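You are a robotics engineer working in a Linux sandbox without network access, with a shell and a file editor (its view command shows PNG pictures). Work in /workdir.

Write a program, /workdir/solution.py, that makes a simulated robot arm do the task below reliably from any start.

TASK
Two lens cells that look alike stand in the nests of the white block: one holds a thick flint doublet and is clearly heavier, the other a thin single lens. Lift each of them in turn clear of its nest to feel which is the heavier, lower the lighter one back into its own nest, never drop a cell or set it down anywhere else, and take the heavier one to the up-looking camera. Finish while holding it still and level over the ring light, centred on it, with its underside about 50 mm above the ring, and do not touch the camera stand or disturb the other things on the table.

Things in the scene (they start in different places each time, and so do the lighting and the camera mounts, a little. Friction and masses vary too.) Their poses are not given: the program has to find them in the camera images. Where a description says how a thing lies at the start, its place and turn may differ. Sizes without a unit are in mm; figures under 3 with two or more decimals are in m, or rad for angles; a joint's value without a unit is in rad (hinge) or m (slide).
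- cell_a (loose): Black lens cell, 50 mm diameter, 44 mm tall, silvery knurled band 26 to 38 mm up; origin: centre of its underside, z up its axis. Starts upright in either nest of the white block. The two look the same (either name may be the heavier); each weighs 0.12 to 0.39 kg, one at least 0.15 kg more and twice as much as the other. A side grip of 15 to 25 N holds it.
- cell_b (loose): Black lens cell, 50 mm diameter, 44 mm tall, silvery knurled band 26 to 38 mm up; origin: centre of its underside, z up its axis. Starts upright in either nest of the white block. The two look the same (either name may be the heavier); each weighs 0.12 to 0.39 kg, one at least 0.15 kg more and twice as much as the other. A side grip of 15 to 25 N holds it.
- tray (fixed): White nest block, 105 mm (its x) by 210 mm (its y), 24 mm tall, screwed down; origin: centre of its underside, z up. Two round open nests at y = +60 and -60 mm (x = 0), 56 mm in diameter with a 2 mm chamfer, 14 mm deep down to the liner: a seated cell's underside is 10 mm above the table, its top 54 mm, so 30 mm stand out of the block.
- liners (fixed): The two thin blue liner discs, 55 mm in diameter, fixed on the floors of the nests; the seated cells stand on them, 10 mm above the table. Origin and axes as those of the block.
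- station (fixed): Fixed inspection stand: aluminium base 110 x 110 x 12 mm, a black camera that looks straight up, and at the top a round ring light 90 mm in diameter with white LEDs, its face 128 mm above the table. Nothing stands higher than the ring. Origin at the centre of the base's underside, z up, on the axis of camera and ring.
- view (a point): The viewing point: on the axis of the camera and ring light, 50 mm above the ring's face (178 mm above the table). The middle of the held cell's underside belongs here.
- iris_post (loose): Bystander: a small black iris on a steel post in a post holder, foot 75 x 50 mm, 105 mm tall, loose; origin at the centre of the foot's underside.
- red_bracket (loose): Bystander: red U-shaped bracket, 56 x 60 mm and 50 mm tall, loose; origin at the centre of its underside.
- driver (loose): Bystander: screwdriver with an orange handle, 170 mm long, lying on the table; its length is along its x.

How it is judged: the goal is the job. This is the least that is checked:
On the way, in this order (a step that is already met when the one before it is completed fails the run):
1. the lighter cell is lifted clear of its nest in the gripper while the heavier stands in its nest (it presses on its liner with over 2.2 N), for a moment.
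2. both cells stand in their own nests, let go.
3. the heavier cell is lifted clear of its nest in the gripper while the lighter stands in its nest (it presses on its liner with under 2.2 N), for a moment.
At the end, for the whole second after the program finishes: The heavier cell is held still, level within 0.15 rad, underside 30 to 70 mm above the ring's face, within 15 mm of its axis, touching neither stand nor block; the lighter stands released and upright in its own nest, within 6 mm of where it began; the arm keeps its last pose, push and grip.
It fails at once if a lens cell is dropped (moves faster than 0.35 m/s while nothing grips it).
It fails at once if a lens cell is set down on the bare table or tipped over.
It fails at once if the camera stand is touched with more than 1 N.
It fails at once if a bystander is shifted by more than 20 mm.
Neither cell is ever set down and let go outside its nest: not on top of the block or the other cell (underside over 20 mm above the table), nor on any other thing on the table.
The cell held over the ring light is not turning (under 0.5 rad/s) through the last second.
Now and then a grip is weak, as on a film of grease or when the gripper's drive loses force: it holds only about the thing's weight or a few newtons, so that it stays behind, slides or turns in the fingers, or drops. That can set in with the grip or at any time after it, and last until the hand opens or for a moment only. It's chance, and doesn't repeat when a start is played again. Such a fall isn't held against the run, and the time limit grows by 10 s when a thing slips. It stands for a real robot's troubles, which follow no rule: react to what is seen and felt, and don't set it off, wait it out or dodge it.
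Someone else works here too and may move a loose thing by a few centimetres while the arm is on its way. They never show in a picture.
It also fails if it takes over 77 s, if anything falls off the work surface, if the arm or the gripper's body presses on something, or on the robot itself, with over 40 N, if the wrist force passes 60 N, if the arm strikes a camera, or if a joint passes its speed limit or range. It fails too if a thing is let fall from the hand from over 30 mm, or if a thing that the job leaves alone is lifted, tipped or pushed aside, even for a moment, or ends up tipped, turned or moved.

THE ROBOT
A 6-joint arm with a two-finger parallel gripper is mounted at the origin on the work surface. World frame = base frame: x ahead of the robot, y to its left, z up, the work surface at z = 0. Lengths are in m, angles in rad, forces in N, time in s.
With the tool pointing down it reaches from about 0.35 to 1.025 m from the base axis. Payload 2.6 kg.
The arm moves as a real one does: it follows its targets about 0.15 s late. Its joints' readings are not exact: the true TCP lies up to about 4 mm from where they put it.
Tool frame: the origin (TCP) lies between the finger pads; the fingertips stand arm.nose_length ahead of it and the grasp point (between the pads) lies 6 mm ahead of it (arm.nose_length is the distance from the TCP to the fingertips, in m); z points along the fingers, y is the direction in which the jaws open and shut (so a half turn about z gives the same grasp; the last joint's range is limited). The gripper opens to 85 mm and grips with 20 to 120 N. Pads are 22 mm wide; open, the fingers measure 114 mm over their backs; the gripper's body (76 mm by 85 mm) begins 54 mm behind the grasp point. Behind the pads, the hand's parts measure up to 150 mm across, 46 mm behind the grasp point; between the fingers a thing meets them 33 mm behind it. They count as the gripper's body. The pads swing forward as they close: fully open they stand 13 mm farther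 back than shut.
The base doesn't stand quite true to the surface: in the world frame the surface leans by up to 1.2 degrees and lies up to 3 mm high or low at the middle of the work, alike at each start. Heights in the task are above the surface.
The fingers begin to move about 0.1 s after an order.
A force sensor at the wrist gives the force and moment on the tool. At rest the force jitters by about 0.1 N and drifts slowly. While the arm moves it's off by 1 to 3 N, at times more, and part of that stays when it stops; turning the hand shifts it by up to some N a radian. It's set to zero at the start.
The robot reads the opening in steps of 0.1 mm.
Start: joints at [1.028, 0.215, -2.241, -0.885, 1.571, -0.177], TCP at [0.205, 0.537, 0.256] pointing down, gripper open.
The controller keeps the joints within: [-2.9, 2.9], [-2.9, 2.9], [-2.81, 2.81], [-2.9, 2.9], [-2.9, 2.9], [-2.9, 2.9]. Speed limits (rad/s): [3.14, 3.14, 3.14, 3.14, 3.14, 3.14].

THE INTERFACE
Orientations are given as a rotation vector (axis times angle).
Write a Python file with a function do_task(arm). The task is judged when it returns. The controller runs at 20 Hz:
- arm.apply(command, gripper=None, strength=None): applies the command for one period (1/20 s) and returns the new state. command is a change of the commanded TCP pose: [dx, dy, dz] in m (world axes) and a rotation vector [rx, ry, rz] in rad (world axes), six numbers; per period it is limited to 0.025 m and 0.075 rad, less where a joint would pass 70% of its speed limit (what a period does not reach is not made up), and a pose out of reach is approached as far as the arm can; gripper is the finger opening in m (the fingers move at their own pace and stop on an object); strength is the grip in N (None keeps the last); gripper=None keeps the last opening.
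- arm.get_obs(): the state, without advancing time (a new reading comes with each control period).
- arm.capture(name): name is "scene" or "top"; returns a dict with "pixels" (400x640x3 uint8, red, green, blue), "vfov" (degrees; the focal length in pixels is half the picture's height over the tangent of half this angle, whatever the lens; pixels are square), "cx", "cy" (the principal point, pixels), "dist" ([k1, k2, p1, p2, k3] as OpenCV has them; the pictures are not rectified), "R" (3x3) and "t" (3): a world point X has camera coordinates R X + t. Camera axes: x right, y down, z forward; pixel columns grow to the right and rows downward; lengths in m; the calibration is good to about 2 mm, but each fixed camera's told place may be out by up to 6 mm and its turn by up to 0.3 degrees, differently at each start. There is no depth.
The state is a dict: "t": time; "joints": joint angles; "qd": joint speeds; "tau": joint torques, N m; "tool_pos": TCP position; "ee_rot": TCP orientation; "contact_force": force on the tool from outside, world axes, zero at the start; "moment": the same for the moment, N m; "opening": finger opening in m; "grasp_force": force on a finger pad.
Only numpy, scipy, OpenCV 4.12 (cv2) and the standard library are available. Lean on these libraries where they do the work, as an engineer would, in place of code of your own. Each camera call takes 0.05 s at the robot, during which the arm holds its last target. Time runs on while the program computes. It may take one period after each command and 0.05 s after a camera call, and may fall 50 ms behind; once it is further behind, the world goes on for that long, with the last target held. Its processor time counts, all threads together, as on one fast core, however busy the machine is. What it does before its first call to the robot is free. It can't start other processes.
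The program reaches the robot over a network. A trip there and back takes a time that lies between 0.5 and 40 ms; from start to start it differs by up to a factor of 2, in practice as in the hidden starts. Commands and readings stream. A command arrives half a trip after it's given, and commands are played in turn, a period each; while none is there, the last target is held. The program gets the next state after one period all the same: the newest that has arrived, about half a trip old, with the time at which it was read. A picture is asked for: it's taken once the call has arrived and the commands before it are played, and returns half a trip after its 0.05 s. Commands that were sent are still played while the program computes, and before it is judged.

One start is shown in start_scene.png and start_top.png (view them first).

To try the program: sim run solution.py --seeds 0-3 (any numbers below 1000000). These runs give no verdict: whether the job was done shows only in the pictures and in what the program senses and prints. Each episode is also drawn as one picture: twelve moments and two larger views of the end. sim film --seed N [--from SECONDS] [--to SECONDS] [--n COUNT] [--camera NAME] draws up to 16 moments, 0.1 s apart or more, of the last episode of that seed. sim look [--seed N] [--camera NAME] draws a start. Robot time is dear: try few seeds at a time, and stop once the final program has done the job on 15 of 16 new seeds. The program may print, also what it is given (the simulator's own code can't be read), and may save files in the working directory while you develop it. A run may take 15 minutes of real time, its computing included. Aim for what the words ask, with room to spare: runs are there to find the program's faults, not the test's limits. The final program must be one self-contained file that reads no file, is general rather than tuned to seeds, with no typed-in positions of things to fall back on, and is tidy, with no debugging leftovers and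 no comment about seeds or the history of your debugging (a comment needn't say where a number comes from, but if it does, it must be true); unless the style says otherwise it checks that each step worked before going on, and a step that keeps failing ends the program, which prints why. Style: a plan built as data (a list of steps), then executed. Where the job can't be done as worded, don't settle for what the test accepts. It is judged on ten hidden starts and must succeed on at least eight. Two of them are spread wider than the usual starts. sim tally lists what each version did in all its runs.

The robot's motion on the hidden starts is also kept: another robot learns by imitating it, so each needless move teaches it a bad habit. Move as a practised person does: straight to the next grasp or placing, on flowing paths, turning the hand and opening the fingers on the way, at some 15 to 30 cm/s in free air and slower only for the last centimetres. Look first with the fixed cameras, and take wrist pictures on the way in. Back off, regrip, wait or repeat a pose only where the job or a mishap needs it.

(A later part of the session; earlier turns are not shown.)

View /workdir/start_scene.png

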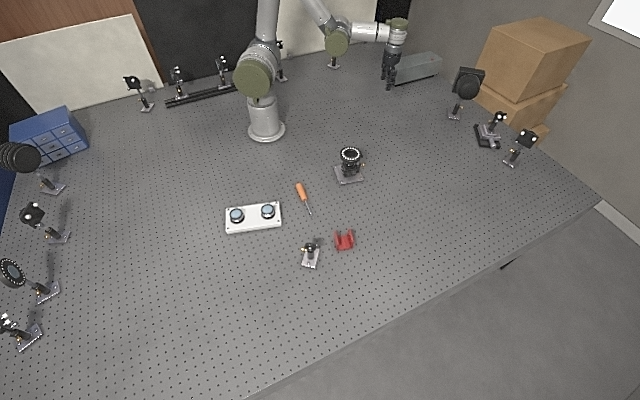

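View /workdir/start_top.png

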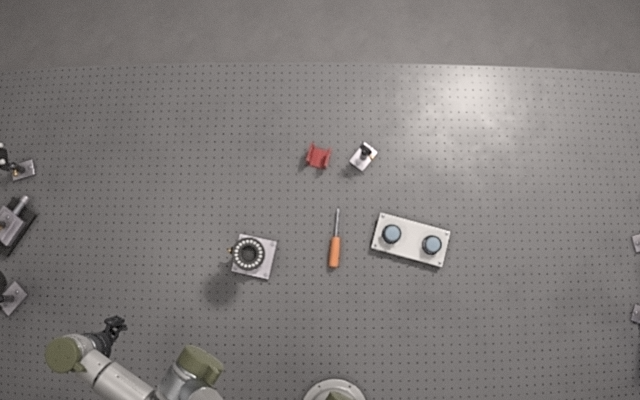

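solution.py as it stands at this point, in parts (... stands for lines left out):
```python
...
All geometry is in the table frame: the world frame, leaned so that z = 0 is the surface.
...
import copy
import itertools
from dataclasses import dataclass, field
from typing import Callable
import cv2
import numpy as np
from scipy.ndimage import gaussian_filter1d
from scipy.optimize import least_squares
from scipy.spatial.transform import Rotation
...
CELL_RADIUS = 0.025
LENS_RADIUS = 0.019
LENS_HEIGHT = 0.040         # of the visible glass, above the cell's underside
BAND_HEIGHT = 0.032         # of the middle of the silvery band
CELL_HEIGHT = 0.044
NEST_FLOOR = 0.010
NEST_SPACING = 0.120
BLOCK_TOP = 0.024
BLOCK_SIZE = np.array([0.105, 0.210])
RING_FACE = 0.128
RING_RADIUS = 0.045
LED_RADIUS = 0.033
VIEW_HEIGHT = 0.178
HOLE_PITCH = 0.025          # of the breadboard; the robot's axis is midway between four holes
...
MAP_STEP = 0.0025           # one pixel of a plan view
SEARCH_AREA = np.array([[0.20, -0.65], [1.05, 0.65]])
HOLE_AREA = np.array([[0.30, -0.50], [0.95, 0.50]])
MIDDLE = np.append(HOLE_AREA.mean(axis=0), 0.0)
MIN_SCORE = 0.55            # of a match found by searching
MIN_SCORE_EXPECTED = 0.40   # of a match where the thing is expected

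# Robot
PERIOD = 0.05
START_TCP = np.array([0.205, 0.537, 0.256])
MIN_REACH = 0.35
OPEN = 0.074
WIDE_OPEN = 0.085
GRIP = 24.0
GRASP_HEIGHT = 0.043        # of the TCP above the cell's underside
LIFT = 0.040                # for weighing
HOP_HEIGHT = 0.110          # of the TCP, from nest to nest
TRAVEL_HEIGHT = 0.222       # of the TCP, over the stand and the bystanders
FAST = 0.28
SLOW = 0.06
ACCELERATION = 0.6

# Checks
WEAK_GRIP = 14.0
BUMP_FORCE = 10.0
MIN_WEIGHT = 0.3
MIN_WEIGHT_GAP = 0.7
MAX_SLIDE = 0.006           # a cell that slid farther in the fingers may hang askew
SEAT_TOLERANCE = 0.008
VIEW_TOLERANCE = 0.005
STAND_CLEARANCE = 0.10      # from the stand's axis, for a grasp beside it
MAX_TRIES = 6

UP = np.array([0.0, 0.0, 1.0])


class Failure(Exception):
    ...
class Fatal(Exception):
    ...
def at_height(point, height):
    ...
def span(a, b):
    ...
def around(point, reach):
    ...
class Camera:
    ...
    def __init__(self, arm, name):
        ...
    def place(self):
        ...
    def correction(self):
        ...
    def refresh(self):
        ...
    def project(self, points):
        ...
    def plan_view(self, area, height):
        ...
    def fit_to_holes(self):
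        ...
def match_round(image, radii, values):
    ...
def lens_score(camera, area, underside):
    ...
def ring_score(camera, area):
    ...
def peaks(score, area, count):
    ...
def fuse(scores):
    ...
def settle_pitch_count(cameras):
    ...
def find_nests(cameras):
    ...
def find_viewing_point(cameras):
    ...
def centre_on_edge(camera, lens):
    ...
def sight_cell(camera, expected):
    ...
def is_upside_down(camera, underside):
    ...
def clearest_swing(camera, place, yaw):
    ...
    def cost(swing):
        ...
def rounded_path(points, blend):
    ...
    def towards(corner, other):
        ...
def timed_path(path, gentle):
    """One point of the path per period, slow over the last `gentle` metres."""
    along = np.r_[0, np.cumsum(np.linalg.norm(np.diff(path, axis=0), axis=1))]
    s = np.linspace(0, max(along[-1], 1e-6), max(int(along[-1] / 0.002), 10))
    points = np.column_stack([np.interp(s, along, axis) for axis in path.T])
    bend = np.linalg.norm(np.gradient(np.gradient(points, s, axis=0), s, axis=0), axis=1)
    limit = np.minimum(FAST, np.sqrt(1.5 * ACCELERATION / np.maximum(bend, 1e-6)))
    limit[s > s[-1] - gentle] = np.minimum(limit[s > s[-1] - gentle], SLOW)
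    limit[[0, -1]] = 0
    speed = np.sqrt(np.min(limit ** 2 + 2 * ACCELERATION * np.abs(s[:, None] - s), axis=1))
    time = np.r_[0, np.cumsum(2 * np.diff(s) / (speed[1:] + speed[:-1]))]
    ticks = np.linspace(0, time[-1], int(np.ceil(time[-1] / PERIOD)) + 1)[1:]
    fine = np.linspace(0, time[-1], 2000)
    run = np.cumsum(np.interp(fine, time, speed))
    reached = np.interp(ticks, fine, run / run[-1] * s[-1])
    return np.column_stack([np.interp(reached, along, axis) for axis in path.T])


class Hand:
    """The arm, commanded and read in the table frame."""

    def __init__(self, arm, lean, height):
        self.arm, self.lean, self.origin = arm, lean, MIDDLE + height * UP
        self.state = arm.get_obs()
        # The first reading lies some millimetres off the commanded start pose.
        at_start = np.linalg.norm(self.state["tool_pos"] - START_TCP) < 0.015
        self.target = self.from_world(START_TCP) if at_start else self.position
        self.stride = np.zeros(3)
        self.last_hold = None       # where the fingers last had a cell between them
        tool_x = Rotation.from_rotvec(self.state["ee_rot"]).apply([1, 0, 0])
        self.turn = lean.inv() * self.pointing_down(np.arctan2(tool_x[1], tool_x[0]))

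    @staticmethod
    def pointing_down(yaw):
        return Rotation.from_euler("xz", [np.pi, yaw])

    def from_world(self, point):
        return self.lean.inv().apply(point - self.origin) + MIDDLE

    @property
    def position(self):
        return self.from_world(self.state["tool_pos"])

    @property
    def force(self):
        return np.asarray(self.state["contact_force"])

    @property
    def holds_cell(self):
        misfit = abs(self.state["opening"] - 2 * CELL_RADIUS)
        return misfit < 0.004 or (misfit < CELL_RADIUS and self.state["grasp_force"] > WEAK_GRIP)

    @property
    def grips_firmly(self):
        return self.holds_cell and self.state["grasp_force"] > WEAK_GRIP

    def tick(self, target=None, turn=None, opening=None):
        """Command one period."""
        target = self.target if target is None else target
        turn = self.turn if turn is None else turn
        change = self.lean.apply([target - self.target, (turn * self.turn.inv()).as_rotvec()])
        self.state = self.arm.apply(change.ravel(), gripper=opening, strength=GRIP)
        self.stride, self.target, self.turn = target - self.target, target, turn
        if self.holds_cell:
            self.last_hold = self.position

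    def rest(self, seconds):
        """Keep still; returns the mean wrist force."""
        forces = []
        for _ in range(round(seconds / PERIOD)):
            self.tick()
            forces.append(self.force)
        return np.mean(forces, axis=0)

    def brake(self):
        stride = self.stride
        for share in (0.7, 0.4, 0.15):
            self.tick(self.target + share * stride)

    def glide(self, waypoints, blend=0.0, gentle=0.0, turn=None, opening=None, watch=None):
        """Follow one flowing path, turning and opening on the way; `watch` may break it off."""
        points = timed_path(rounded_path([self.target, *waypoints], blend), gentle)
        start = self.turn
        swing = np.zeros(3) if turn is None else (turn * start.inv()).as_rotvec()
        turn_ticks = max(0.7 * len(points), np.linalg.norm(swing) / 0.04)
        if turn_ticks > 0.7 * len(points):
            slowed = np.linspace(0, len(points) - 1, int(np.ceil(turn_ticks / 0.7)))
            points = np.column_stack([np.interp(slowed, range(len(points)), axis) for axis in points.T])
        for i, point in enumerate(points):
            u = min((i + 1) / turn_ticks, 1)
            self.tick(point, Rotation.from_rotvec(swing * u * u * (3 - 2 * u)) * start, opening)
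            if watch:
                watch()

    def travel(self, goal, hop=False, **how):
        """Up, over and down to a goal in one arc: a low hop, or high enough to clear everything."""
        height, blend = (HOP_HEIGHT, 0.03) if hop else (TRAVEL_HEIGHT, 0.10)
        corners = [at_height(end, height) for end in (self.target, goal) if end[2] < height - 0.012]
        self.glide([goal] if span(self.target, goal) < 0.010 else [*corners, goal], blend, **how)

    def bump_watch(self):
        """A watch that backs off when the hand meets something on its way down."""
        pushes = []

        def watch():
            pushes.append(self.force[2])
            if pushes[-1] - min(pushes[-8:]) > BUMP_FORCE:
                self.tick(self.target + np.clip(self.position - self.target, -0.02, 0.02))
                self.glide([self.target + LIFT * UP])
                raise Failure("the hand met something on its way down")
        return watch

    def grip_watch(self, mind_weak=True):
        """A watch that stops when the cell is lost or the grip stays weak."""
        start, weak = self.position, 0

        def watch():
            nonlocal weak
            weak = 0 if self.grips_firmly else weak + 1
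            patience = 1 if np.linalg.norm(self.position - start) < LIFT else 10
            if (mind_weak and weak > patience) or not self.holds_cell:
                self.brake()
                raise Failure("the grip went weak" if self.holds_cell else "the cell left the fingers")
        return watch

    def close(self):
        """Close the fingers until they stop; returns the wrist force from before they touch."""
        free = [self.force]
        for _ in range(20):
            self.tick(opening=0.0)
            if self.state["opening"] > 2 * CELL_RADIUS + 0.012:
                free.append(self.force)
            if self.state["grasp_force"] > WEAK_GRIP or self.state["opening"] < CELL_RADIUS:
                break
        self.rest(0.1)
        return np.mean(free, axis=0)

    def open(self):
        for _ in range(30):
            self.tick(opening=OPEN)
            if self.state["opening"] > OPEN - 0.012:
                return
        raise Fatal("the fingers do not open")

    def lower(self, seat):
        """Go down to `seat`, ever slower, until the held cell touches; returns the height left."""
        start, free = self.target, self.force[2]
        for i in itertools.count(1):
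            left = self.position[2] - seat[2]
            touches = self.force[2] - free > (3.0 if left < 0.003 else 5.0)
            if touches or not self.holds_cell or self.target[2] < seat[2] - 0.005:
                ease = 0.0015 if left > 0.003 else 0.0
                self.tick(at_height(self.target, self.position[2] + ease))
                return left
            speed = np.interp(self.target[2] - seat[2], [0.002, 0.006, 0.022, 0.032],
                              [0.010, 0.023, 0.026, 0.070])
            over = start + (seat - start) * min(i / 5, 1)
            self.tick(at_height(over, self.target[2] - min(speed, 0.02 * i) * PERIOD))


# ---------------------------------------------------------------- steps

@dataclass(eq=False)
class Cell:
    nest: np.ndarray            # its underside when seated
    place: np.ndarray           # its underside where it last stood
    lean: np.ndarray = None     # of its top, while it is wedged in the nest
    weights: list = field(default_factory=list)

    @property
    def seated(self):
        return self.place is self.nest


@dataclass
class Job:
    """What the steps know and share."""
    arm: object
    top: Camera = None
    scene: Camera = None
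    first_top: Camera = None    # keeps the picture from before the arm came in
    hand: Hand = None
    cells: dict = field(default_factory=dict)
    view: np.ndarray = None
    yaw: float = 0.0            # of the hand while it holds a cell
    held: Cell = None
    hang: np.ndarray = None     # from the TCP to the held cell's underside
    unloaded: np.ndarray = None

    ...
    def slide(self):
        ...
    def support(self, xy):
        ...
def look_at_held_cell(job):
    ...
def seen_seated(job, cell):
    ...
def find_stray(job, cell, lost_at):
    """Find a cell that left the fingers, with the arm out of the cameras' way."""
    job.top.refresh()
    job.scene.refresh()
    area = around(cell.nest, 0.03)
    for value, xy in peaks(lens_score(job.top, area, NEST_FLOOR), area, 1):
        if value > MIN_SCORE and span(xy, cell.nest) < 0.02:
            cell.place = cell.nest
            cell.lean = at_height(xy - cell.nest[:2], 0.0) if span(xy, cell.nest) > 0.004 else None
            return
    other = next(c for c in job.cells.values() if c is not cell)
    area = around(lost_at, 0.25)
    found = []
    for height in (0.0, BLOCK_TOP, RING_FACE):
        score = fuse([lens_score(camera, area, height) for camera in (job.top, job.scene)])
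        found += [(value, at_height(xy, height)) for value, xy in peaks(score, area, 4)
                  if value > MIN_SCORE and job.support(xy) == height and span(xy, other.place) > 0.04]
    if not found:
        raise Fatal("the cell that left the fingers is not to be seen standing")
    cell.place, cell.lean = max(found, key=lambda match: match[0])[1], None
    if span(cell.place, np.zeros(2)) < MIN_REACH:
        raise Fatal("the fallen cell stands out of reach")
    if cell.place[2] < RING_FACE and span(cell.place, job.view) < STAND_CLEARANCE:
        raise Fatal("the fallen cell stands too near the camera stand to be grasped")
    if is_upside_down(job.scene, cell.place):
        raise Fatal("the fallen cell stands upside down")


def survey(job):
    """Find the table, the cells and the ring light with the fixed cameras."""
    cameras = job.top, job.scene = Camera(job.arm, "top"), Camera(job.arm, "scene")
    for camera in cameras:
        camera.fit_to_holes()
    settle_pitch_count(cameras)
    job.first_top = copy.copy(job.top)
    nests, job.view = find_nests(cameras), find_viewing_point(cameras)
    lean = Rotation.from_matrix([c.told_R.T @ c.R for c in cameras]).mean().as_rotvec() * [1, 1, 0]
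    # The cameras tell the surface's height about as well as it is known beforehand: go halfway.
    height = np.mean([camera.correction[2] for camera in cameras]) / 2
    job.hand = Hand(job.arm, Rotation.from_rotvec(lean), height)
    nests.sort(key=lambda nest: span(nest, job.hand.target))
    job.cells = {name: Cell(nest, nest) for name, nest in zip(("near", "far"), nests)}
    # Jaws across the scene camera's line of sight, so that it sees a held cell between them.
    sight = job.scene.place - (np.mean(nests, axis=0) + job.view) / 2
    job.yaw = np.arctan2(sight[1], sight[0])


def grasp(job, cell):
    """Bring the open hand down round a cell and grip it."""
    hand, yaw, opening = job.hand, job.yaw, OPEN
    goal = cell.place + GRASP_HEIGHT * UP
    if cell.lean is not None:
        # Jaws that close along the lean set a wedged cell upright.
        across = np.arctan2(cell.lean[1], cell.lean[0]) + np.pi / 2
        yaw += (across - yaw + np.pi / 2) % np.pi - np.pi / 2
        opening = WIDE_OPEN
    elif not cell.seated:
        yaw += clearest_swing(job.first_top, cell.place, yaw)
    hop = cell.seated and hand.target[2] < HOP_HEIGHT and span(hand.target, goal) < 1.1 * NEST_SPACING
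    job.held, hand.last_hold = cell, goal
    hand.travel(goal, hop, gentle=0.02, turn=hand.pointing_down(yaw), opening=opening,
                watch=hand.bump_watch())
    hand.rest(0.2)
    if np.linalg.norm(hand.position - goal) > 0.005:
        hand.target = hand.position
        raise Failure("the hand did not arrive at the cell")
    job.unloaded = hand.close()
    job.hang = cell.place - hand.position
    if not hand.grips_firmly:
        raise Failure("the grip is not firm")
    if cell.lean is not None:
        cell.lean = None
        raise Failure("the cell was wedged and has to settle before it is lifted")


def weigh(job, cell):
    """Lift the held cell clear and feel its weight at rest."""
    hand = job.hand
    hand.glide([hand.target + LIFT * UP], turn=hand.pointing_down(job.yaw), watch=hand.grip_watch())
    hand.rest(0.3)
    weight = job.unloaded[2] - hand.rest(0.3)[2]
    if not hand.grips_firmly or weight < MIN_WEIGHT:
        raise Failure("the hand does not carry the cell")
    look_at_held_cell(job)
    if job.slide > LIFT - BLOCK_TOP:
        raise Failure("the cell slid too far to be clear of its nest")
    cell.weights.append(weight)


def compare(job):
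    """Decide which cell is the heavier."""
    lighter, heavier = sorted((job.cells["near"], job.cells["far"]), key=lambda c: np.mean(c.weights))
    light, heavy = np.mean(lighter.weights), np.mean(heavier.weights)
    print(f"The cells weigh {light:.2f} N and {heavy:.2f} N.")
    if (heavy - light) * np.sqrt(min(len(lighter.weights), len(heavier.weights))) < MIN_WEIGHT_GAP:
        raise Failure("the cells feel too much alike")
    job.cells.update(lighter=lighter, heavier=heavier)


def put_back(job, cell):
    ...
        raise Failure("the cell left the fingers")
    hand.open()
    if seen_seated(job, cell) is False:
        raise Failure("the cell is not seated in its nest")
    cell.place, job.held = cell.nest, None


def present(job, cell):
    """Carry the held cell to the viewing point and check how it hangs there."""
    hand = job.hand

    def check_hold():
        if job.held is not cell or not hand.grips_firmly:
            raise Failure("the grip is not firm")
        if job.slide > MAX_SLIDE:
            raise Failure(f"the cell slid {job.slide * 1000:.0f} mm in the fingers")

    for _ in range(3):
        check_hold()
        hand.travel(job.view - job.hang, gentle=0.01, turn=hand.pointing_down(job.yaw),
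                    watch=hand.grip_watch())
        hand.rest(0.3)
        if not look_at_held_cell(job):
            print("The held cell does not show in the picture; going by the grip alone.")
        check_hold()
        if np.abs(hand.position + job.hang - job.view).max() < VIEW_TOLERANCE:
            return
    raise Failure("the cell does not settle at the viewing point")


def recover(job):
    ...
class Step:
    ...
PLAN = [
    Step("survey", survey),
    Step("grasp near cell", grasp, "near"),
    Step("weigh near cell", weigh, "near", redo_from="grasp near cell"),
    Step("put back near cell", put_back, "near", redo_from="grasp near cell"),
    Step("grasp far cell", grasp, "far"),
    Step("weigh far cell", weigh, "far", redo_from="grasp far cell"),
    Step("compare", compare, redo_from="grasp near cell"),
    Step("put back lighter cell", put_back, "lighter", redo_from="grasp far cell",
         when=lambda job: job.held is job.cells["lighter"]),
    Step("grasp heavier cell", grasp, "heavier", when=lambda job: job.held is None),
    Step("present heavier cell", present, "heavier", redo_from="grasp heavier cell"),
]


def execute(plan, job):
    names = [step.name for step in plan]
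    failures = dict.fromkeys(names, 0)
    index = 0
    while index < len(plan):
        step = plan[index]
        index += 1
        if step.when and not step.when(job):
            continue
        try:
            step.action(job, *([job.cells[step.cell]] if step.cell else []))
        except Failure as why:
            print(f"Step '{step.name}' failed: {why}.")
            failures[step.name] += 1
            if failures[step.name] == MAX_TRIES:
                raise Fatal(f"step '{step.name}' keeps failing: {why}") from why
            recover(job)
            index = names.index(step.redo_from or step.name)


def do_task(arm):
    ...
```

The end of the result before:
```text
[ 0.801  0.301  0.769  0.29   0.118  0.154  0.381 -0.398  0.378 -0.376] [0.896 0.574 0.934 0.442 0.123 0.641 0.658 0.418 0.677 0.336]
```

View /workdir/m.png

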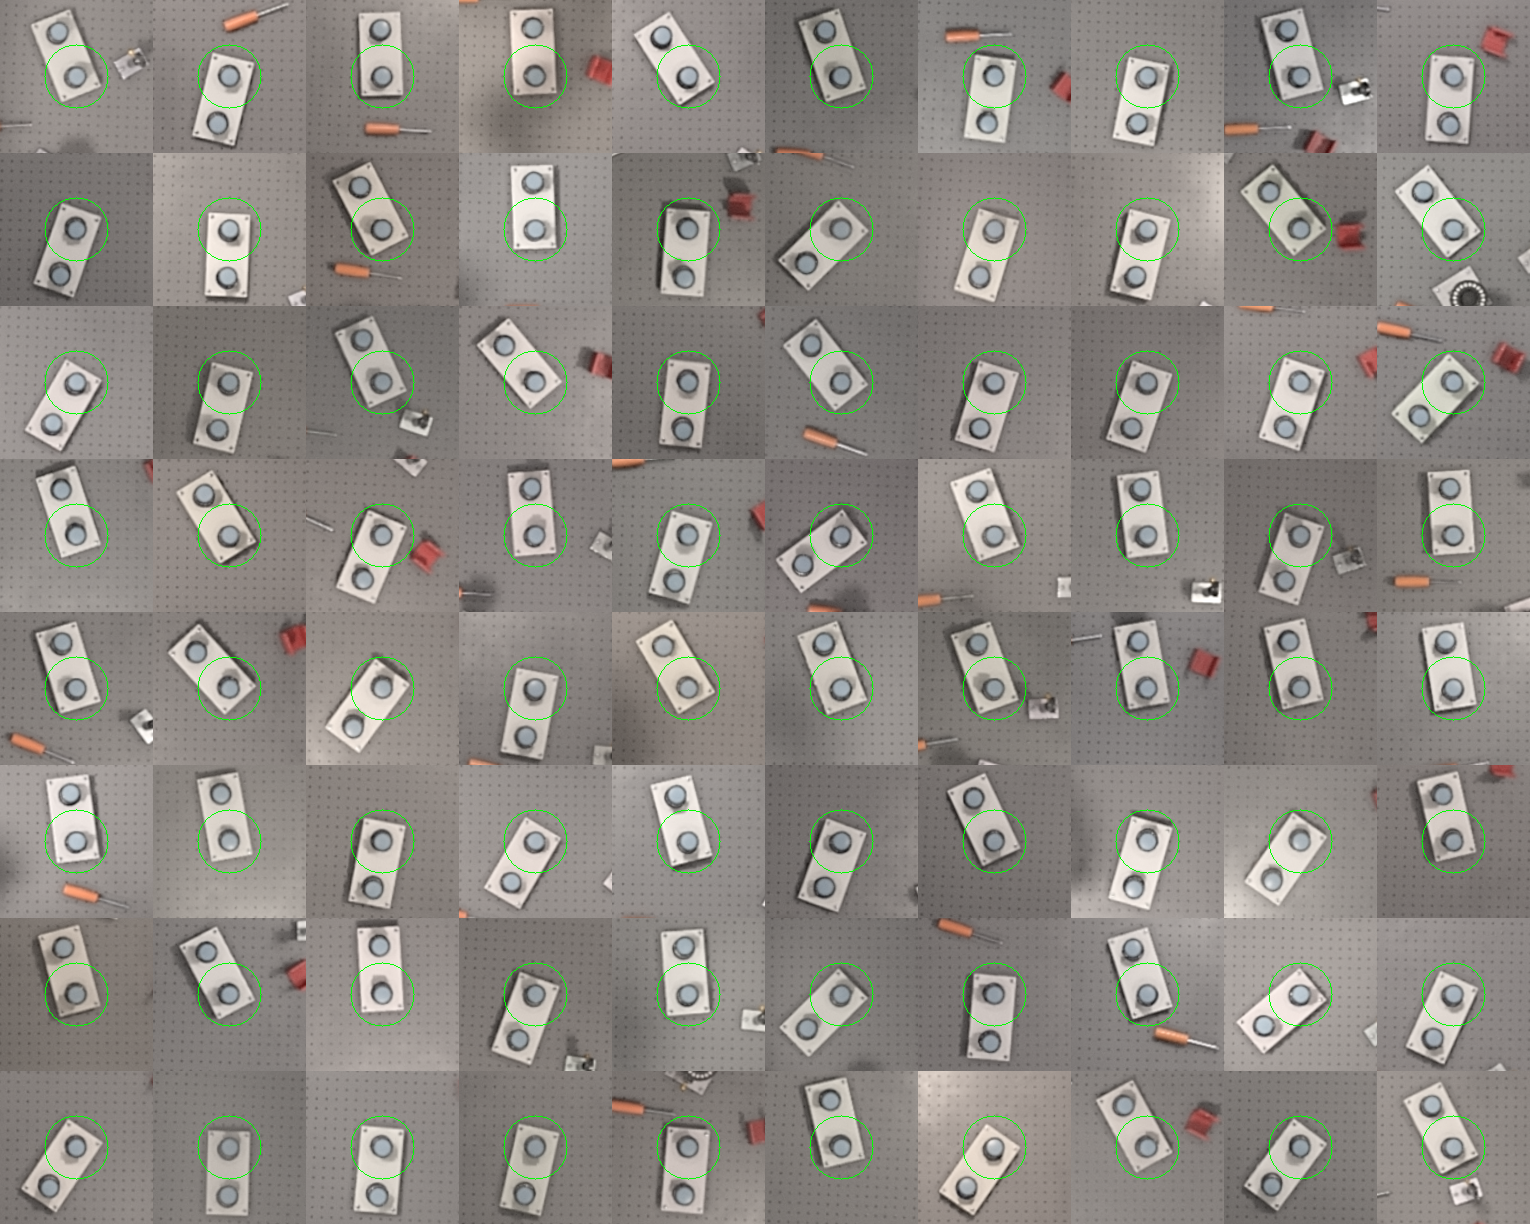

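```bash
cd /workdir; python - <<'E'
s=open('solution.py').read()
def rep(a,b):
    global s
    assert a in s,a
    s=s.replace(a,b)
def sub(a,b,new):
    global s
    i=s.index(a); j=s.index(b,i)
    s=s[:i]+new+s[j:]
rep("MIN_WEIGHT = 0.3\n","")
rep("MAX_SLIDE = 0.006  ","MAX_SLIDE = 0.0065 ")
rep("GRIP = 24.0\n","HAND_HALF_WIDTH = 0.075     # along the jaws\nGRIP = 24.0\n")
rep("STAND_CLEARANCE = 0.10      # from the stand's axis, for a grasp beside it","STAND_CLEARANCE = 0.09      # from the stand's axis to the hand")
rep("span(cell.place, job.view) < STAND_CLEARANCE:","span(cell.place, job.view) < STAND_CLEARANCE + 0.015:")
rep("if not hand.grips_firmly or weight < MIN_WEIGHT:","if not hand.grips_firmly:")
rep("        return self.place is self.nest\n","        return self.place is self.nest and self.lean is None\n")
rep("    yaw: float = 0.0            # of the hand while it holds a cell\n","    yaw: float = 0.0            # of the hand at the nests\n    view_yaw: float = 0.0       # of the hand over the ring light\n    weighings: int = 1          # wanted of each cell\n")
rep("    unloaded: np.ndarray = None\n","    unloaded: np.ndarray = None  # the wrist force just before the last grip\n")
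rep('''    job.yaw = np.arctan2(sight[1], sight[0])
''','''    job.view_yaw = np.arctan2(sight[1], sight[0])
    job.yaw = yaw_clear_of_stand(nests, job.view, job.view_yaw)
''')
rep('''def survey(job):''','''def yaw_clear_of_stand(nests, stand, wanted):
    """The hand's yaw nearest to the wanted one that keeps it clear of the stand at both nests."""
    def clearance(yaw):
        jaw = HAND_HALF_WIDTH * np.array([-np.sin(yaw), np.cos(yaw), 0.0])
        return min(STAND_CLEARANCE, *(span(nest + side, stand) for nest in nests for side in (jaw, -jaw)))

    return max(wanted + np.radians(sorted(range(-70, 71, 10), key=abs)), key=clearance)


def survey(job):''')
rep('''        raise Failure("the cells feel too much alike")''','''        job.weighings += 1
        raise Failure("the cells feel too much alike")''')
rep("if job.held is not cell or not hand.grips_firmly:","if not hand.grips_firmly:")
rep("gentle=0.01, turn=hand.pointing_down(job.yaw)","gentle=0.01, turn=hand.pointing_down(job.view_yaw)")
rep('''        if np.abs(hand.position + job.hang - job.view).max() < VIEW_TOLERANCE:
''','''        miss = hand.position + job.hang - job.view
        if np.abs(miss).max() < VIEW_TOLERANCE:
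            print(f"The cell's underside is {span(miss, np.zeros(2)) * 1000:.0f} mm off the ring's axis, "
                  f"{(VIEW_HEIGHT - RING_FACE + miss[2]) * 1000:.0f} mm above its face.")
''')
rep("def present(job, cell):","def present(job):")
rep("    hand.glide([hand.target + LIFT * UP], turn=hand.pointing_down(job.yaw), watch=hand.grip_watch())","    hand.glide([hand.target + LIFT * UP], watch=hand.grip_watch())")
sub("PLAN = [","def execute",'''def to_be_lifted(name):
    return lambda job: len(job.cells[name].weights) < job.weighings or not job.cells[name].seated


def holding(name):
    return lambda job: job.held is job.cells[name]


PLAN = [
    Step("survey", survey),
    Step("grasp near cell", grasp, "near", when=to_be_lifted("near")),
    Step("weigh near cell", weigh, "near", when=holding("near"), redo_from="grasp near cell"),
    Step("put back near cell", put_back, "near", when=holding("near"), redo_from="grasp near cell"),
    Step("grasp far cell", grasp, "far", when=to_be_lifted("far")),
    Step("weigh far cell", weigh, "far", when=holding("far"), redo_from="grasp far cell"),
    Step("compare", compare, redo_from="grasp near cell"),
    Step("put back lighter cell", put_back, "lighter", when=holding("lighter"), redo_from="grasp far cell"),
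    Step("grasp heavier cell", grasp, "heavier", when=lambda job: job.held is None),
    Step("present heavier cell", present, redo_from="grasp heavier cell"),
]


''')
rep('''def execute(plan, job):
''','''def execute(plan, job):
    """Run the steps in turn; after a failure, recover and take up the plan where the step says."""
''')
open('solution.py','w').write(s)
E
cat solution.py; awk 'length>110' solution.py
```

```text
"""Weigh two lens cells by hand and hold the heavier one over the ring light.

All geometry is in the table frame: the world frame, leaned so that z = 0 is the surface.
Units are m, rad, N and s.
"""
import copy
import itertools
from dataclasses import dataclass, field
from typing import Callable

import cv2
import numpy as np
from scipy.ndimage import gaussian_filter1d
from scipy.optimize import least_squares
from scipy.spatial.transform import Rotation

# Sizes of the things
CELL_RADIUS = 0.025
LENS_RADIUS = 0.019
LENS_HEIGHT = 0.040         # of the visible glass, above the cell's underside
BAND_HEIGHT = 0.032         # of the middle of the silvery band
CELL_HEIGHT = 0.044
NEST_FLOOR = 0.010
NEST_SPACING = 0.120
BLOCK_TOP = 0.024
BLOCK_SIZE = np.array([0.105, 0.210])
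RING_FACE = 0.128
RING_RADIUS = 0.045
LED_RADIUS = 0.033
VIEW_HEIGHT = 0.178
HOLE_PITCH = 0.025          # of the breadboard; the robot's axis is midway between four holes

# Vision
MAP_STEP = 0.0025           # one pixel of a plan view
SEARCH_AREA = np.array([[0.20, -0.65], [1.05, 0.65]])
HOLE_AREA = np.array([[0.30, -0.50], [0.95, 0.50]])
MIDDLE = np.append(HOLE_AREA.mean(axis=0), 0.0)
MIN_SCORE = 0.55            # of a match found by searching
MIN_SCORE_EXPECTED = 0.40   # of a match where the thing is expected

# Robot
PERIOD = 0.05
START_TCP = np.array([0.205, 0.537, 0.256])
MIN_REACH = 0.35
OPEN = 0.074
WIDE_OPEN = 0.085
HAND_HALF_WIDTH = 0.075     # along the jaws
GRIP = 24.0
GRASP_HEIGHT = 0.043        # of the TCP above the cell's underside
LIFT = 0.040                # for weighing
HOP_HEIGHT = 0.110          # of the TCP, from nest to nest
TRAVEL_HEIGHT = 0.222       # of the TCP, over the stand and the bystanders
FAST = 0.28
SLOW = 0.06
ACCELERATION = 0.6

# Checks
WEAK_GRIP = 14.0
BUMP_FORCE = 10.0
MIN_WEIGHT_GAP = 0.7
MAX_SLIDE = 0.0065          # a cell that slid farther in the fingers may hang askew
SEAT_TOLERANCE = 0.008
VIEW_TOLERANCE = 0.005
STAND_CLEARANCE = 0.09      # from the stand's axis to the hand
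MAX_TRIES = 6

UP = np.array([0.0, 0.0, 1.0])


class Failure(Exception):
    """A step did not work and may be tried again."""


class Fatal(Exception):
    """The job cannot go on."""


def at_height(point, height):
    return np.array([point[0], point[1], height])


def span(a, b):
    """The level distance between two points."""
    return np.linalg.norm(a[:2] - b[:2])


def around(point, reach):
    return np.array([point[:2] - reach, point[:2] + reach])


# ---------------------------------------------------------------- vision

class Camera:
    """A fixed camera and its latest picture; R and t map table to camera coordinates."""

    def __init__(self, arm, name):
        self.arm, self.name = arm, name
        shot = arm.capture(name)
        self.pixels = shot["pixels"]
        focal = self.pixels.shape[0] / 2 / np.tan(np.radians(shot["vfov"]) / 2)
        self.K = np.array([[focal, 0, shot["cx"]], [0, focal, shot["cy"]], [0, 0, 1]])
        self.dist = np.asarray(shot["dist"], float)
        self.R = self.told_R = np.asarray(shot["R"], float)
        self.t = self.told_t = np.asarray(shot["t"], float)

    @property
    def place(self):
        return -self.R.T @ self.t

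    @property
    def correction(self):
        """Where the told calibration puts the middle of the table, less where it is."""
        return self.told_R.T @ (self.R @ MIDDLE + self.t - self.told_t) - MIDDLE

    def refresh(self):
        self.pixels = self.arm.capture(self.name)["pixels"]

    def project(self, points):
        return cv2.projectPoints(points, cv2.Rodrigues(self.R)[0], self.t, self.K, self.dist)[0][:, 0]

    def plan_view(self, area, height):
        """The picture resampled on a level plane: columns run along x, rows along y."""
        size = np.rint((area[1] - area[0]) / MAP_STEP).astype(int) + 1
        to_camera = np.c_[self.R[:, :2] * MAP_STEP, self.R @ [*area[0], height] + self.t]
        maps = cv2.initUndistortRectifyMap(self.K, self.dist, np.linalg.inv(to_camera), np.eye(3),
                                           tuple(map(int, size)), cv2.CV_32FC1)
        view = cv2.remap(self.pixels, *maps, cv2.INTER_LINEAR, borderMode=cv2.BORDER_REPLICATE)
        return view.astype(np.float32)

    def fit_to_holes(self):
        """Refine the pose from the local phase of the hole pattern, up to whole pitches."""
        grey = cv2.cvtColor(self.plan_view(HOLE_AREA, 0.0), cv2.COLOR_RGB2GRAY)
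        holes = np.clip(cv2.GaussianBlur(grey, (0, 0), 3) - grey, -8, 8)
        xy = HOLE_AREA[0] + MAP_STEP * np.dstack(np.indices(grey.shape)[::-1])
        angle = (2 * np.pi * (xy / HOLE_PITCH - 0.5)).astype(np.float32)
        nodes = np.s_[20:-10:20, 20:-10:20]
        cos, sin = (cv2.GaussianBlur(holes[..., None] * wave(angle), (61, 61), 11)[nodes]
                    for wave in (np.cos, np.sin))
        phasor = (cos + 1j * sin).reshape(-1, 2)
        mean = phasor.sum(axis=0)
        shift = (np.angle(phasor / mean) + np.angle(mean)) * HOLE_PITCH / (2 * np.pi)
        seen = np.c_[xy[nodes].reshape(-1, 2), np.zeros(len(shift))]
        pixels = self.project(seen)
        true = seen - np.c_[shift, np.zeros(len(shift))]
        keep = np.ones(len(true), bool)
        for _ in range(4):
            _, turn, place = cv2.solvePnP(true[keep], pixels[keep], self.K, self.dist,
                                          cv2.Rodrigues(self.R)[0].ravel(), self.t.copy(), True)
            self.R, self.t = cv2.Rodrigues(turn)[0], place.ravel()
            misfit = np.linalg.norm(self.project(true) - pixels, axis=1)
            keep = misfit < 2.5 * np.median(misfit)
        if np.median(misfit) > 0.6:
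            raise Failure(f"the {self.name} camera does not show the table's holes well enough")


def match_round(image, radii, values):
    """Normalised correlation, at every pixel, with a round pattern given by its radial profile."""
    half = int(radii[-1] / MAP_STEP)
    radius = MAP_STEP * np.hypot(*np.mgrid[-half:half + 1, -half:half + 1])
    inside = (radius <= radii[-1]).astype(np.float32)
    pattern = np.interp(radius, radii, values).astype(np.float32)
    pattern = inside * (pattern - pattern[inside > 0].mean())
    count = inside.sum()
    padded = cv2.copyMakeBorder(image - image.mean(), *[half] * 4, cv2.BORDER_REPLICATE)
    mean = cv2.matchTemplate(padded, inside / count, cv2.TM_CCORR)
    variance = np.maximum(cv2.matchTemplate(padded ** 2, inside / count, cv2.TM_CCORR) - mean ** 2, 0)
    noise = 4.0
    return (cv2.matchTemplate(padded, pattern / np.linalg.norm(pattern), cv2.TM_CCORR)
            / np.sqrt(count * (variance + noise ** 2)))


def lens_score(camera, area, underside):
    """How much each place looks like the top of a cell: a bright, bluish disc in a black rim."""
    view = camera.plan_view(area, underside + LENS_HEIGHT)
    edge = [0, LENS_RADIUS - 0.002, LENS_RADIUS + 0.002]
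    bright = match_round(view.mean(axis=2), edge + [CELL_RADIUS], [1, 1, 0, 0])
    blue = match_round(view[..., 2] - view[..., 0], edge + [CELL_RADIUS + 0.007], [1, 1, 0, 0])
    return (bright + blue) / 2


def ring_score(camera, area):
    """How much each place looks like the ring light: a circle of LEDs round a dark hole."""
    grey = camera.plan_view(area, RING_FACE).mean(axis=2)
    radii = [0, LED_RADIUS - 0.007, LED_RADIUS, LED_RADIUS + 0.007, RING_RADIUS]
    return match_round(grey, radii, [0, 0, 1, 0, 0])


def peaks(score, area, count):
    """The best local maxima of a score map as (score, xy), to a fraction of a pixel."""
    is_peak = score == cv2.dilate(score, np.ones((9, 9), np.uint8))
    rows, cols = np.nonzero(is_peak[1:-1, 1:-1])
    found = []
    for i in np.argsort(-score[rows + 1, cols + 1])[:count]:
        patch = score[rows[i]:rows[i] + 3, cols[i]:cols[i] + 3]
        part = [(c - a) / max(2 * (2 * b - a - c), 1e-9) for a, b, c in (patch[1], patch[:, 1])]
        found.append((patch[1, 1], area[0] + MAP_STEP * (np.array([cols[i], rows[i]]) + 1 + part)))
    return found


def fuse(scores):
    """One score map from both cameras'; a thing hidden or glared out in one of them still counts."""
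    return (np.mean(scores, axis=0) + np.max(scores, axis=0)) / 2


def settle_pitch_count(cameras):
    """If the cameras see the cells a whole hole pitch apart, move back the one corrected more."""
    first, second = (lens_score(camera, SEARCH_AREA, NEST_FLOOR) for camera in cameras)
    pitch = round(HOLE_PITCH / MAP_STEP)
    agreement = {count: np.minimum(first, np.roll(second, pitch * np.array(count), (1, 0))).max()
                 for count in itertools.product((-1, 0, 1), repeat=2)}
    count = max(agreement, key=agreement.get)
    if agreement[count] < MIN_SCORE:
        return
    for axis in np.flatnonzero(count):
        shifts = [sign * count[axis] * HOLE_PITCH for sign in (1, -1)]
        camera, shift = min(zip(cameras, shifts), key=lambda c: c[0].correction[axis] * c[1])
        camera.t = camera.t + camera.R[:, axis] * shift


def find_nests(cameras):
    """The undersides of the two seated cells."""
    score = fuse([lens_score(camera, SEARCH_AREA, NEST_FLOOR) for camera in cameras])
    candidates = [xy for value, xy in peaks(score, SEARCH_AREA, 4) if value > MIN_SCORE]
    for a, b in itertools.combinations(candidates, 2):
        if abs(span(a, b) - NEST_SPACING) < 0.008:
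            return [at_height(a, NEST_FLOOR), at_height(b, NEST_FLOOR)]
    raise Failure("no pair of cells is to be seen")


def find_viewing_point(cameras):
    score = fuse([ring_score(camera, SEARCH_AREA) for camera in cameras])
    value, xy = peaks(score, SEARCH_AREA, 1)[0]
    if value < MIN_SCORE:
        raise Failure("the ring light is not to be seen")
    return at_height(xy, VIEW_HEIGHT)


def centre_on_edge(camera, lens):
    """Refine a lens's centre by a circle through its edge, which shadows do not shift."""
    angles = np.linspace(0, 2 * np.pi, 48, endpoint=False)
    spokes = np.c_[np.cos(angles), np.sin(angles), np.zeros_like(angles)]
    radii = LENS_RADIUS + np.linspace(-0.006, 0.006, 25)
    image = np.log(camera.pixels[..., 2].astype(np.float32) + 10)
    for _ in range(2):
        pixels = camera.project((lens + spokes[:, None] * radii[:, None]).reshape(-1, 3))
        profiles = cv2.remap(image, pixels.astype(np.float32).reshape(len(spokes), -1, 2), None,
                             cv2.INTER_CUBIC)
        fall = -gaussian_filter1d(profiles, 2, axis=1, order=1, mode="nearest")
        weight = np.maximum(fall - fall.max(axis=1, keepdims=True) / 2, 0) + 1e-9
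        edge = weight @ radii / weight.sum(axis=1)
        fit = least_squares(lambda p: (spokes[:, :2] @ p[:2] + p[2] - edge) * 1000, [0, 0, LENS_RADIUS],
                            loss="soft_l1", f_scale=0.5, x_scale=0.001, max_nfev=15)
        lens = lens + at_height(fit.x, 0.0)
    return lens


def sight_cell(camera, expected):
    """The underside of a cell near where it is expected, from one oblique picture, or None.

    A shift along the line of sight is read as a change of height."""
    area = around(expected, 0.06)
    for value, xy in peaks(lens_score(camera, area, expected[2]), area, 3):
        if value > MIN_SCORE_EXPECTED and span(xy, expected) < 0.028:
            lens = centre_on_edge(camera, at_height(xy, expected[2] + LENS_HEIGHT))
            ray = lens - camera.place
            along = np.dot((expected - lens)[:2], ray[:2]) / np.dot(ray[:2], ray[:2])
            return lens + along * ray - LENS_HEIGHT * UP
    return None


def is_upside_down(camera, underside):
    """Whether a standing cell shows its silvery band low down instead of high up."""
    towards = camera.place - underside
    angles = np.arctan2(towards[1], towards[0]) + np.linspace(-0.8, 0.8, 9)
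    side = underside + CELL_RADIUS * np.c_[np.cos(angles), np.sin(angles), np.zeros_like(angles)]
    high, low = (cv2.remap(camera.pixels, camera.project(side + height * UP)[None].astype(np.float32),
                           None, cv2.INTER_LINEAR).mean()
                 for height in (BAND_HEIGHT, CELL_HEIGHT - BAND_HEIGHT))
    return low > high


def clearest_swing(camera, place, yaw):
    """How far to turn the hand from `yaw` for the least clutter under its open fingers."""
    area = around(place, 0.09)
    view = cv2.GaussianBlur(camera.plan_view(area, BLOCK_TOP), (0, 0), 2)
    clutter = np.square(np.gradient(view, axis=(0, 1))).sum(axis=(0, 3))
    offsets = area[0] + MAP_STEP * np.dstack(np.indices(clutter.shape)[::-1]) - place[:2]

    def cost(swing):
        cos, sin = np.cos(yaw + swing), np.sin(yaw + swing)
        under = (np.abs(offsets @ [cos, sin]) < 0.025) & (np.abs(offsets @ [-sin, cos]) < 0.08)
        return clutter[under].mean() + abs(swing)

    return min(np.radians(np.arange(-75, 76, 15)), key=cost)


# ---------------------------------------------------------------- motion

def rounded_path(points, blend):
    """Closely spaced points on a polyline with rounded corners, kept clear of the robot's base."""
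    def towards(corner, other):
        share = 0.7 if other is points[0] or other is points[-1] else 0.5
        return corner + (other - corner) * min(share, blend / np.linalg.norm(other - corner))

    u = np.linspace(0, 1, 60, endpoint=False)[:, None]
    pieces, last = [], points[0]
    for before, corner, after in zip(points, points[1:], points[2:]):
        enter, leave = towards(corner, before), towards(corner, after)
        pieces += [last + u * (enter - last),
                   (1 - u) ** 2 * enter + 2 * u * (1 - u) * corner + u ** 2 * leave]
        last = leave
    path = np.vstack(pieces + [last + u * (points[-1] - last), points[-1]])
    radius = np.hypot(path[:, 0], path[:, 1])
    push = 0.02 * np.logaddexp(0, (MIN_REACH + 0.02 - radius) / 0.02)
    push -= np.linspace(push[0], push[-1], len(push))
    path[:, :2] *= (1 + np.maximum(push, 0) / radius)[:, None]
    return path


def timed_path(path, gentle):
    """One point of the path per period, slow over the last `gentle` metres."""
    along = np.r_[0, np.cumsum(np.linalg.norm(np.diff(path, axis=0), axis=1))]
    s = np.linspace(0, max(along[-1], 1e-6), max(int(along[-1] / 0.002), 10))
    points = np.column_stack([np.interp(s, along, axis) for axis in path.T])
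    bend = np.linalg.norm(np.gradient(np.gradient(points, s, axis=0), s, axis=0), axis=1)
    limit = np.minimum(FAST, np.sqrt(1.5 * ACCELERATION / np.maximum(bend, 1e-6)))
    limit[s > s[-1] - gentle] = np.minimum(limit[s > s[-1] - gentle], SLOW)
    limit[[0, -1]] = 0
    speed = np.sqrt(np.min(limit ** 2 + 2 * ACCELERATION * np.abs(s[:, None] - s), axis=1))
    time = np.r_[0, np.cumsum(2 * np.diff(s) / (speed[1:] + speed[:-1]))]
    ticks = np.linspace(0, time[-1], int(np.ceil(time[-1] / PERIOD)) + 1)[1:]
    fine = np.linspace(0, time[-1], 2000)
    run = np.cumsum(np.interp(fine, time, speed))
    reached = np.interp(ticks, fine, run / run[-1] * s[-1])
    return np.column_stack([np.interp(reached, along, axis) for axis in path.T])
< truncated lines 336-445 >
...):
        """Close the fingers until they stop; returns the wrist force from before they touch."""
        free = [self.force]
        for _ in range(20):
            self.tick(opening=0.0)
            if self.state["opening"] > 2 * CELL_RADIUS + 0.012:
                free.append(self.force)
            if self.state["grasp_force"] > WEAK_GRIP or self.state["opening"] < CELL_RADIUS:
                break
        self.rest(0.1)
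        return np.mean(free, axis=0)

    def open(self):
        for _ in range(30):
            self.tick(opening=OPEN)
            if self.state["opening"] > OPEN - 0.012:
                return
        raise Fatal("the fingers do not open")

    def lower(self, seat):
        """Go down to `seat`, ever slower, until the held cell touches; returns the height left."""
        start, free = self.target, self.force[2]
        for i in itertools.count(1):
            left = self.position[2] - seat[2]
            touches = self.force[2] - free > (3.0 if left < 0.003 else 5.0)
            if touches or not self.holds_cell or self.target[2] < seat[2] - 0.005:
                ease = 0.0015 if left > 0.003 else 0.0
                self.tick(at_height(self.target, self.position[2] + ease))
                return left
            speed = np.interp(self.target[2] - seat[2], [0.002, 0.006, 0.022, 0.032],
                              [0.010, 0.023, 0.026, 0.070])
            over = start + (seat - start) * min(i / 5, 1)
            self.tick(at_height(over, self.target[2] - min(speed, 0.02 * i) * PERIOD))


# ---------------------------------------------------------------- steps

@dataclass(eq=False)
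class Cell:
    nest: np.ndarray            # its underside when seated
    place: np.ndarray           # its underside where it last stood
    lean: np.ndarray = None     # of its top, while it is wedged in the nest
    weights: list = field(default_factory=list)

    @property
    def seated(self):
        return self.place is self.nest and self.lean is None


@dataclass
class Job:
    """What the steps know and share."""
    arm: object
    top: Camera = None
    scene: Camera = None
    first_top: Camera = None    # keeps the picture from before the arm came in
    hand: Hand = None
    cells: dict = field(default_factory=dict)
    view: np.ndarray = None
    yaw: float = 0.0            # of the hand at the nests
    view_yaw: float = 0.0       # of the hand over the ring light
    weighings: int = 1          # wanted of each cell
    held: Cell = None
    hang: np.ndarray = None     # from the TCP to the held cell's underside
    unloaded: np.ndarray = None  # the wrist force just before the last grip

    @property
    def slide(self):
        """How far the held cell has slid down in the fingers."""
        return -self.hang[2] - GRASP_HEIGHT

    def support(self, xy):
        """The height of what a cell outside the nests would stand on at this place."""
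        near, far = (self.cells[name].nest[:2] for name in ("near", "far"))
        along = (far - near) / span(far, near)
        on_block = np.array([[along[1], -along[0]], along]) @ (xy - (near + far) / 2)
        if np.all(np.abs(on_block) < BLOCK_SIZE / 2):
            return BLOCK_TOP
        return RING_FACE if span(xy, self.view) < RING_RADIUS else 0.0


def look_at_held_cell(job):
    """Update where the cell hangs in the fingers; returns whether it was seen."""
    job.scene.refresh()
    seen = sight_cell(job.scene, job.hand.position + job.hang)
    if seen is not None:
        job.hang = seen - job.hand.position
    return seen is not None


def seen_seated(job, cell):
    """Whether the scene camera shows the cell down in its nest; None if it shows no cell there."""
    job.scene.refresh()
    seen = sight_cell(job.scene, cell.nest)
    return None if seen is None else bool(np.linalg.norm(seen - cell.nest) < SEAT_TOLERANCE)


def find_stray(job, cell, lost_at):
    """Find a cell that left the fingers, with the arm out of the cameras' way."""
    job.top.refresh()
    job.scene.refresh()
    area = around(cell.nest, 0.03)
    for value, xy in peaks(lens_score(job.top, area, NEST_FLOOR), area, 1):
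        if value > MIN_SCORE and span(xy, cell.nest) < 0.02:
            cell.place = cell.nest
            cell.lean = at_height(xy - cell.nest[:2], 0.0) if span(xy, cell.nest) > 0.004 else None
            return
    other = next(c for c in job.cells.values() if c is not cell)
    area = around(lost_at, 0.25)
    found = []
    for height in (0.0, BLOCK_TOP, RING_FACE):
        score = fuse([lens_score(camera, area, height) for camera in (job.top, job.scene)])
        found += [(value, at_height(xy, height)) for value, xy in peaks(score, area, 4)
                  if value > MIN_SCORE and job.support(xy) == height and span(xy, other.place) > 0.04]
    if not found:
        raise Fatal("the cell that left the fingers is not to be seen standing")
    cell.place, cell.lean = max(found, key=lambda match: match[0])[1], None
    if span(cell.place, np.zeros(2)) < MIN_REACH:
        raise Fatal("the fallen cell stands out of reach")
    if cell.place[2] < RING_FACE and span(cell.place, job.view) < STAND_CLEARANCE + 0.015:
        raise Fatal("the fallen cell stands too near the camera stand to be grasped")
    if is_upside_down(job.scene, cell.place):
        raise Fatal("the fallen cell stands upside down")


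def yaw_clear_of_stand(nests, stand, wanted):
    """The hand's yaw nearest to the wanted one that keeps it clear of the stand at both nests."""
    def clearance(yaw):
        jaw = HAND_HALF_WIDTH * np.array([-np.sin(yaw), np.cos(yaw), 0.0])
        return min(STAND_CLEARANCE, *(span(nest + side, stand) for nest in nests for side in (jaw, -jaw)))

    return max(wanted + np.radians(sorted(range(-70, 71, 10), key=abs)), key=clearance)


def survey(job):
    """Find the table, the cells and the ring light with the fixed cameras."""
    cameras = job.top, job.scene = Camera(job.arm, "top"), Camera(job.arm, "scene")
    for camera in cameras:
        camera.fit_to_holes()
    settle_pitch_count(cameras)
    job.first_top = copy.copy(job.top)
    nests, job.view = find_nests(cameras), find_viewing_point(cameras)
    lean = Rotation.from_matrix([c.told_R.T @ c.R for c in cameras]).mean().as_rotvec() * [1, 1, 0]
    # The cameras tell the surface's height about as well as it is known beforehand: go halfway.
    height = np.mean([camera.correction[2] for camera in cameras]) / 2
    job.hand = Hand(job.arm, Rotation.from_rotvec(lean), height)
    nests.sort(key=lambda nest: span(nest, job.hand.target))
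    job.cells = {name: Cell(nest, nest) for name, nest in zip(("near", "far"), nests)}
    # Jaws across the scene camera's line of sight, so that it sees a held cell between them.
    sight = job.scene.place - (np.mean(nests, axis=0) + job.view) / 2
    job.view_yaw = np.arctan2(sight[1], sight[0])
    job.yaw = yaw_clear_of_stand(nests, job.view, job.view_yaw)


def grasp(job, cell):
    """Bring the open hand down round a cell and grip it."""
    hand, yaw, opening = job.hand, job.yaw, OPEN
    goal = cell.place + GRASP_HEIGHT * UP
    if cell.lean is not None:
        # Jaws that close along the lean set a wedged cell upright.
        across = np.arctan2(cell.lean[1], cell.lean[0]) + np.pi / 2
        yaw += (across - yaw + np.pi / 2) % np.pi - np.pi / 2
        opening = WIDE_OPEN
    elif not cell.seated:
        yaw += clearest_swing(job.first_top, cell.place, yaw)
    hop = cell.seated and hand.target[2] < HOP_HEIGHT and span(hand.target, goal) < 1.1 * NEST_SPACING
    job.held, hand.last_hold = cell, goal
    hand.travel(goal, hop, gentle=0.02, turn=hand.pointing_down(yaw), opening=opening,
                watch=hand.bump_watch())
    hand.rest(0.2)
    if np.linalg.norm(hand.position - goal) > 0.005:
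        hand.target = hand.position
        raise Failure("the hand did not arrive at the cell")
    job.unloaded = hand.close()
    job.hang = cell.place - hand.position
    if not hand.grips_firmly:
        raise Failure("the grip is not firm")
    if cell.lean is not None:
        cell.lean = None
        raise Failure("the cell was wedged and has to settle before it is lifted")


def weigh(job, cell):
    """Lift the held cell clear and feel its weight at rest."""
    hand = job.hand
    hand.glide([hand.target + LIFT * UP], watch=hand.grip_watch())
    hand.rest(0.3)
    weight = job.unloaded[2] - hand.rest(0.3)[2]
    if not hand.grips_firmly:
        raise Failure("the hand does not carry the cell")
    look_at_held_cell(job)
    if job.slide > LIFT - BLOCK_TOP:
        raise Failure("the cell slid too far to be clear of its nest")
    cell.weights.append(weight)


def compare(job):
    """Decide which cell is the heavier."""
    lighter, heavier = sorted((job.cells["near"], job.cells["far"]), key=lambda c: np.mean(c.weights))
    light, heavy = np.mean(lighter.weights), np.mean(heavier.weights)
    print(f"The cells weigh {light:.2f} N and {heavy:.2f} N.")
    if (heavy - light) * np.sqrt(min(len(lighter.weights), len(heavier.weights))) < MIN_WEIGHT_GAP:
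        job.weighings += 1
        raise Failure("the cells feel too much alike")
    job.cells.update(lighter=lighter, heavier=heavier)


def put_back(job, cell):
    """Lower the held cell into its own nest until the liner carries it, and let go."""
    hand = job.hand
    seat = cell.nest - job.hang
    if span(hand.target, seat) > 0.015 or hand.target[2] > seat[2] + LIFT + 0.01:
        hand.travel(seat + LIFT * UP, turn=hand.pointing_down(job.yaw),
                    watch=hand.grip_watch(mind_weak=False))
        hand.rest(0.2)
        look_at_held_cell(job)
    # An early touch means that the cell has slid, or that it landed on the rim: then try beside it.
    for aside in ((0, 0), (4, 0), (-4, 0), (0, 4), (0, -4), (8, 0), (-8, 0)):
        left = hand.lower(cell.nest - job.hang + hand.turn.apply([*aside, 0]) / 1000)
        if left > SEAT_TOLERANCE and hand.holds_cell and look_at_held_cell(job):
            left = (hand.position + job.hang - cell.nest)[2]
        if left < SEAT_TOLERANCE or not hand.holds_cell:
            break
        hand.glide([hand.target + 0.006 * UP])
        hand.rest(0.2)
    else:
        raise Fatal("the cell does not go into its nest")
    if not hand.holds_cell:
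        raise Failure("the cell left the fingers")
    hand.open()
    if seen_seated(job, cell) is False:
        raise Failure("the cell is not seated in its nest")
    cell.place, job.held = cell.nest, None


def present(job):
    """Carry the held cell to the viewing point and check how it hangs there."""
    hand = job.hand

    def check_hold():
        if not hand.grips_firmly:
            raise Failure("the grip is not firm")
        if job.slide > MAX_SLIDE:
            raise Failure(f"the cell slid {job.slide * 1000:.0f} mm in the fingers")

    for _ in range(3):
        check_hold()
        hand.travel(job.view - job.hang, gentle=0.01, turn=hand.pointing_down(job.view_yaw),
                    watch=hand.grip_watch())
        hand.rest(0.3)
        if not look_at_held_cell(job):
            print("The held cell does not show in the picture; going by the grip alone.")
        check_hold()
        miss = hand.position + job.hang - job.view
        if np.abs(miss).max() < VIEW_TOLERANCE:
            print(f"The cell's underside is {span(miss, np.zeros(2)) * 1000:.0f} mm off the ring's axis, "
                  f"{(VIEW_HEIGHT - RING_FACE + miss[2]) * 1000:.0f} mm above its face.")
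            return
    raise Failure("the cell does not settle at the viewing point")


def recover(job):
    """After a failed step, end up with an open hand and the cell's place known."""
    hand, cell = job.hand, job.held
    if cell is None:
        return
    if hand.holds_cell:
        hand.rest(0.15)
        look_at_held_cell(job)
    if hand.holds_cell and np.linalg.norm(hand.position + job.hang - cell.place) > 0.004:
        try:
            return put_back(job, cell)
        except Failure as why:
            print(f"While putting the cell back, {why}.")
    lost_at = hand.last_hold
    hand.open()
    # A cell that got above the rim may have wedged, which only the top camera shows for certain.
    stayed_in_nest = cell.seated and lost_at[2] < BLOCK_TOP + GRASP_HEIGHT + 0.018
    if not (stayed_in_nest and seen_seated(job, cell)):
        aside = max((cell.nest, job.view), key=lambda end: span(end, lost_at))
        hand.travel(at_height(aside, TRAVEL_HEIGHT), turn=hand.pointing_down(job.yaw))
        hand.rest(0.2)
        find_stray(job, cell, lost_at)
    job.held = None


# ---------------------------------------------------------------- plan

@dataclass(frozen=True)
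class Step:
    name: str
    action: Callable
    cell: str = None            # the cell it acts on
    when: Callable = None       # skipped unless this holds
    redo_from: str = None       # where to go on after a failure, if not with this step


def to_be_lifted(name):
    return lambda job: len(job.cells[name].weights) < job.weighings or not job.cells[name].seated


def holding(name):
    return lambda job: job.held is job.cells[name]


PLAN = [
    Step("survey", survey),
    Step("grasp near cell", grasp, "near", when=to_be_lifted("near")),
    Step("weigh near cell", weigh, "near", when=holding("near"), redo_from="grasp near cell"),
    Step("put back near cell", put_back, "near", when=holding("near"), redo_from="grasp near cell"),
    Step("grasp far cell", grasp, "far", when=to_be_lifted("far")),
    Step("weigh far cell", weigh, "far", when=holding("far"), redo_from="grasp far cell"),
    Step("compare", compare, redo_from="grasp near cell"),
    Step("put back lighter cell", put_back, "lighter", when=holding("lighter"), redo_from="grasp far cell"),
    Step("grasp heavier cell", grasp, "heavier", when=lambda job: job.held is None),
    Step("present heavier cell", present, redo_from="grasp heavier cell"),
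]


def execute(plan, job):
    """Run the steps in turn; after a failure, recover and take up the plan where the step says."""
    names = [step.name for step in plan]
    failures = dict.fromkeys(names, 0)
    index = 0
    while index < len(plan):
        step = plan[index]
        index += 1
        if step.when and not step.when(job):
            continue
        try:
            step.action(job, *([job.cells[step.cell]] if step.cell else []))
        except Failure as why:
            print(f"Step '{step.name}' failed: {why}.")
            failures[step.name] += 1
            if failures[step.name] == MAX_TRIES:
                raise Fatal(f"step '{step.name}' keeps failing: {why}") from why
            recover(job)
            index = names.index(step.redo_from or step.name)


def do_task(arm):
    try:
        execute(PLAN, Job(arm))
    except Fatal as why:
        print(f"Stopped: {why}.")
    else:
        print("Done: the heavier cell is held over the ring light.")
```

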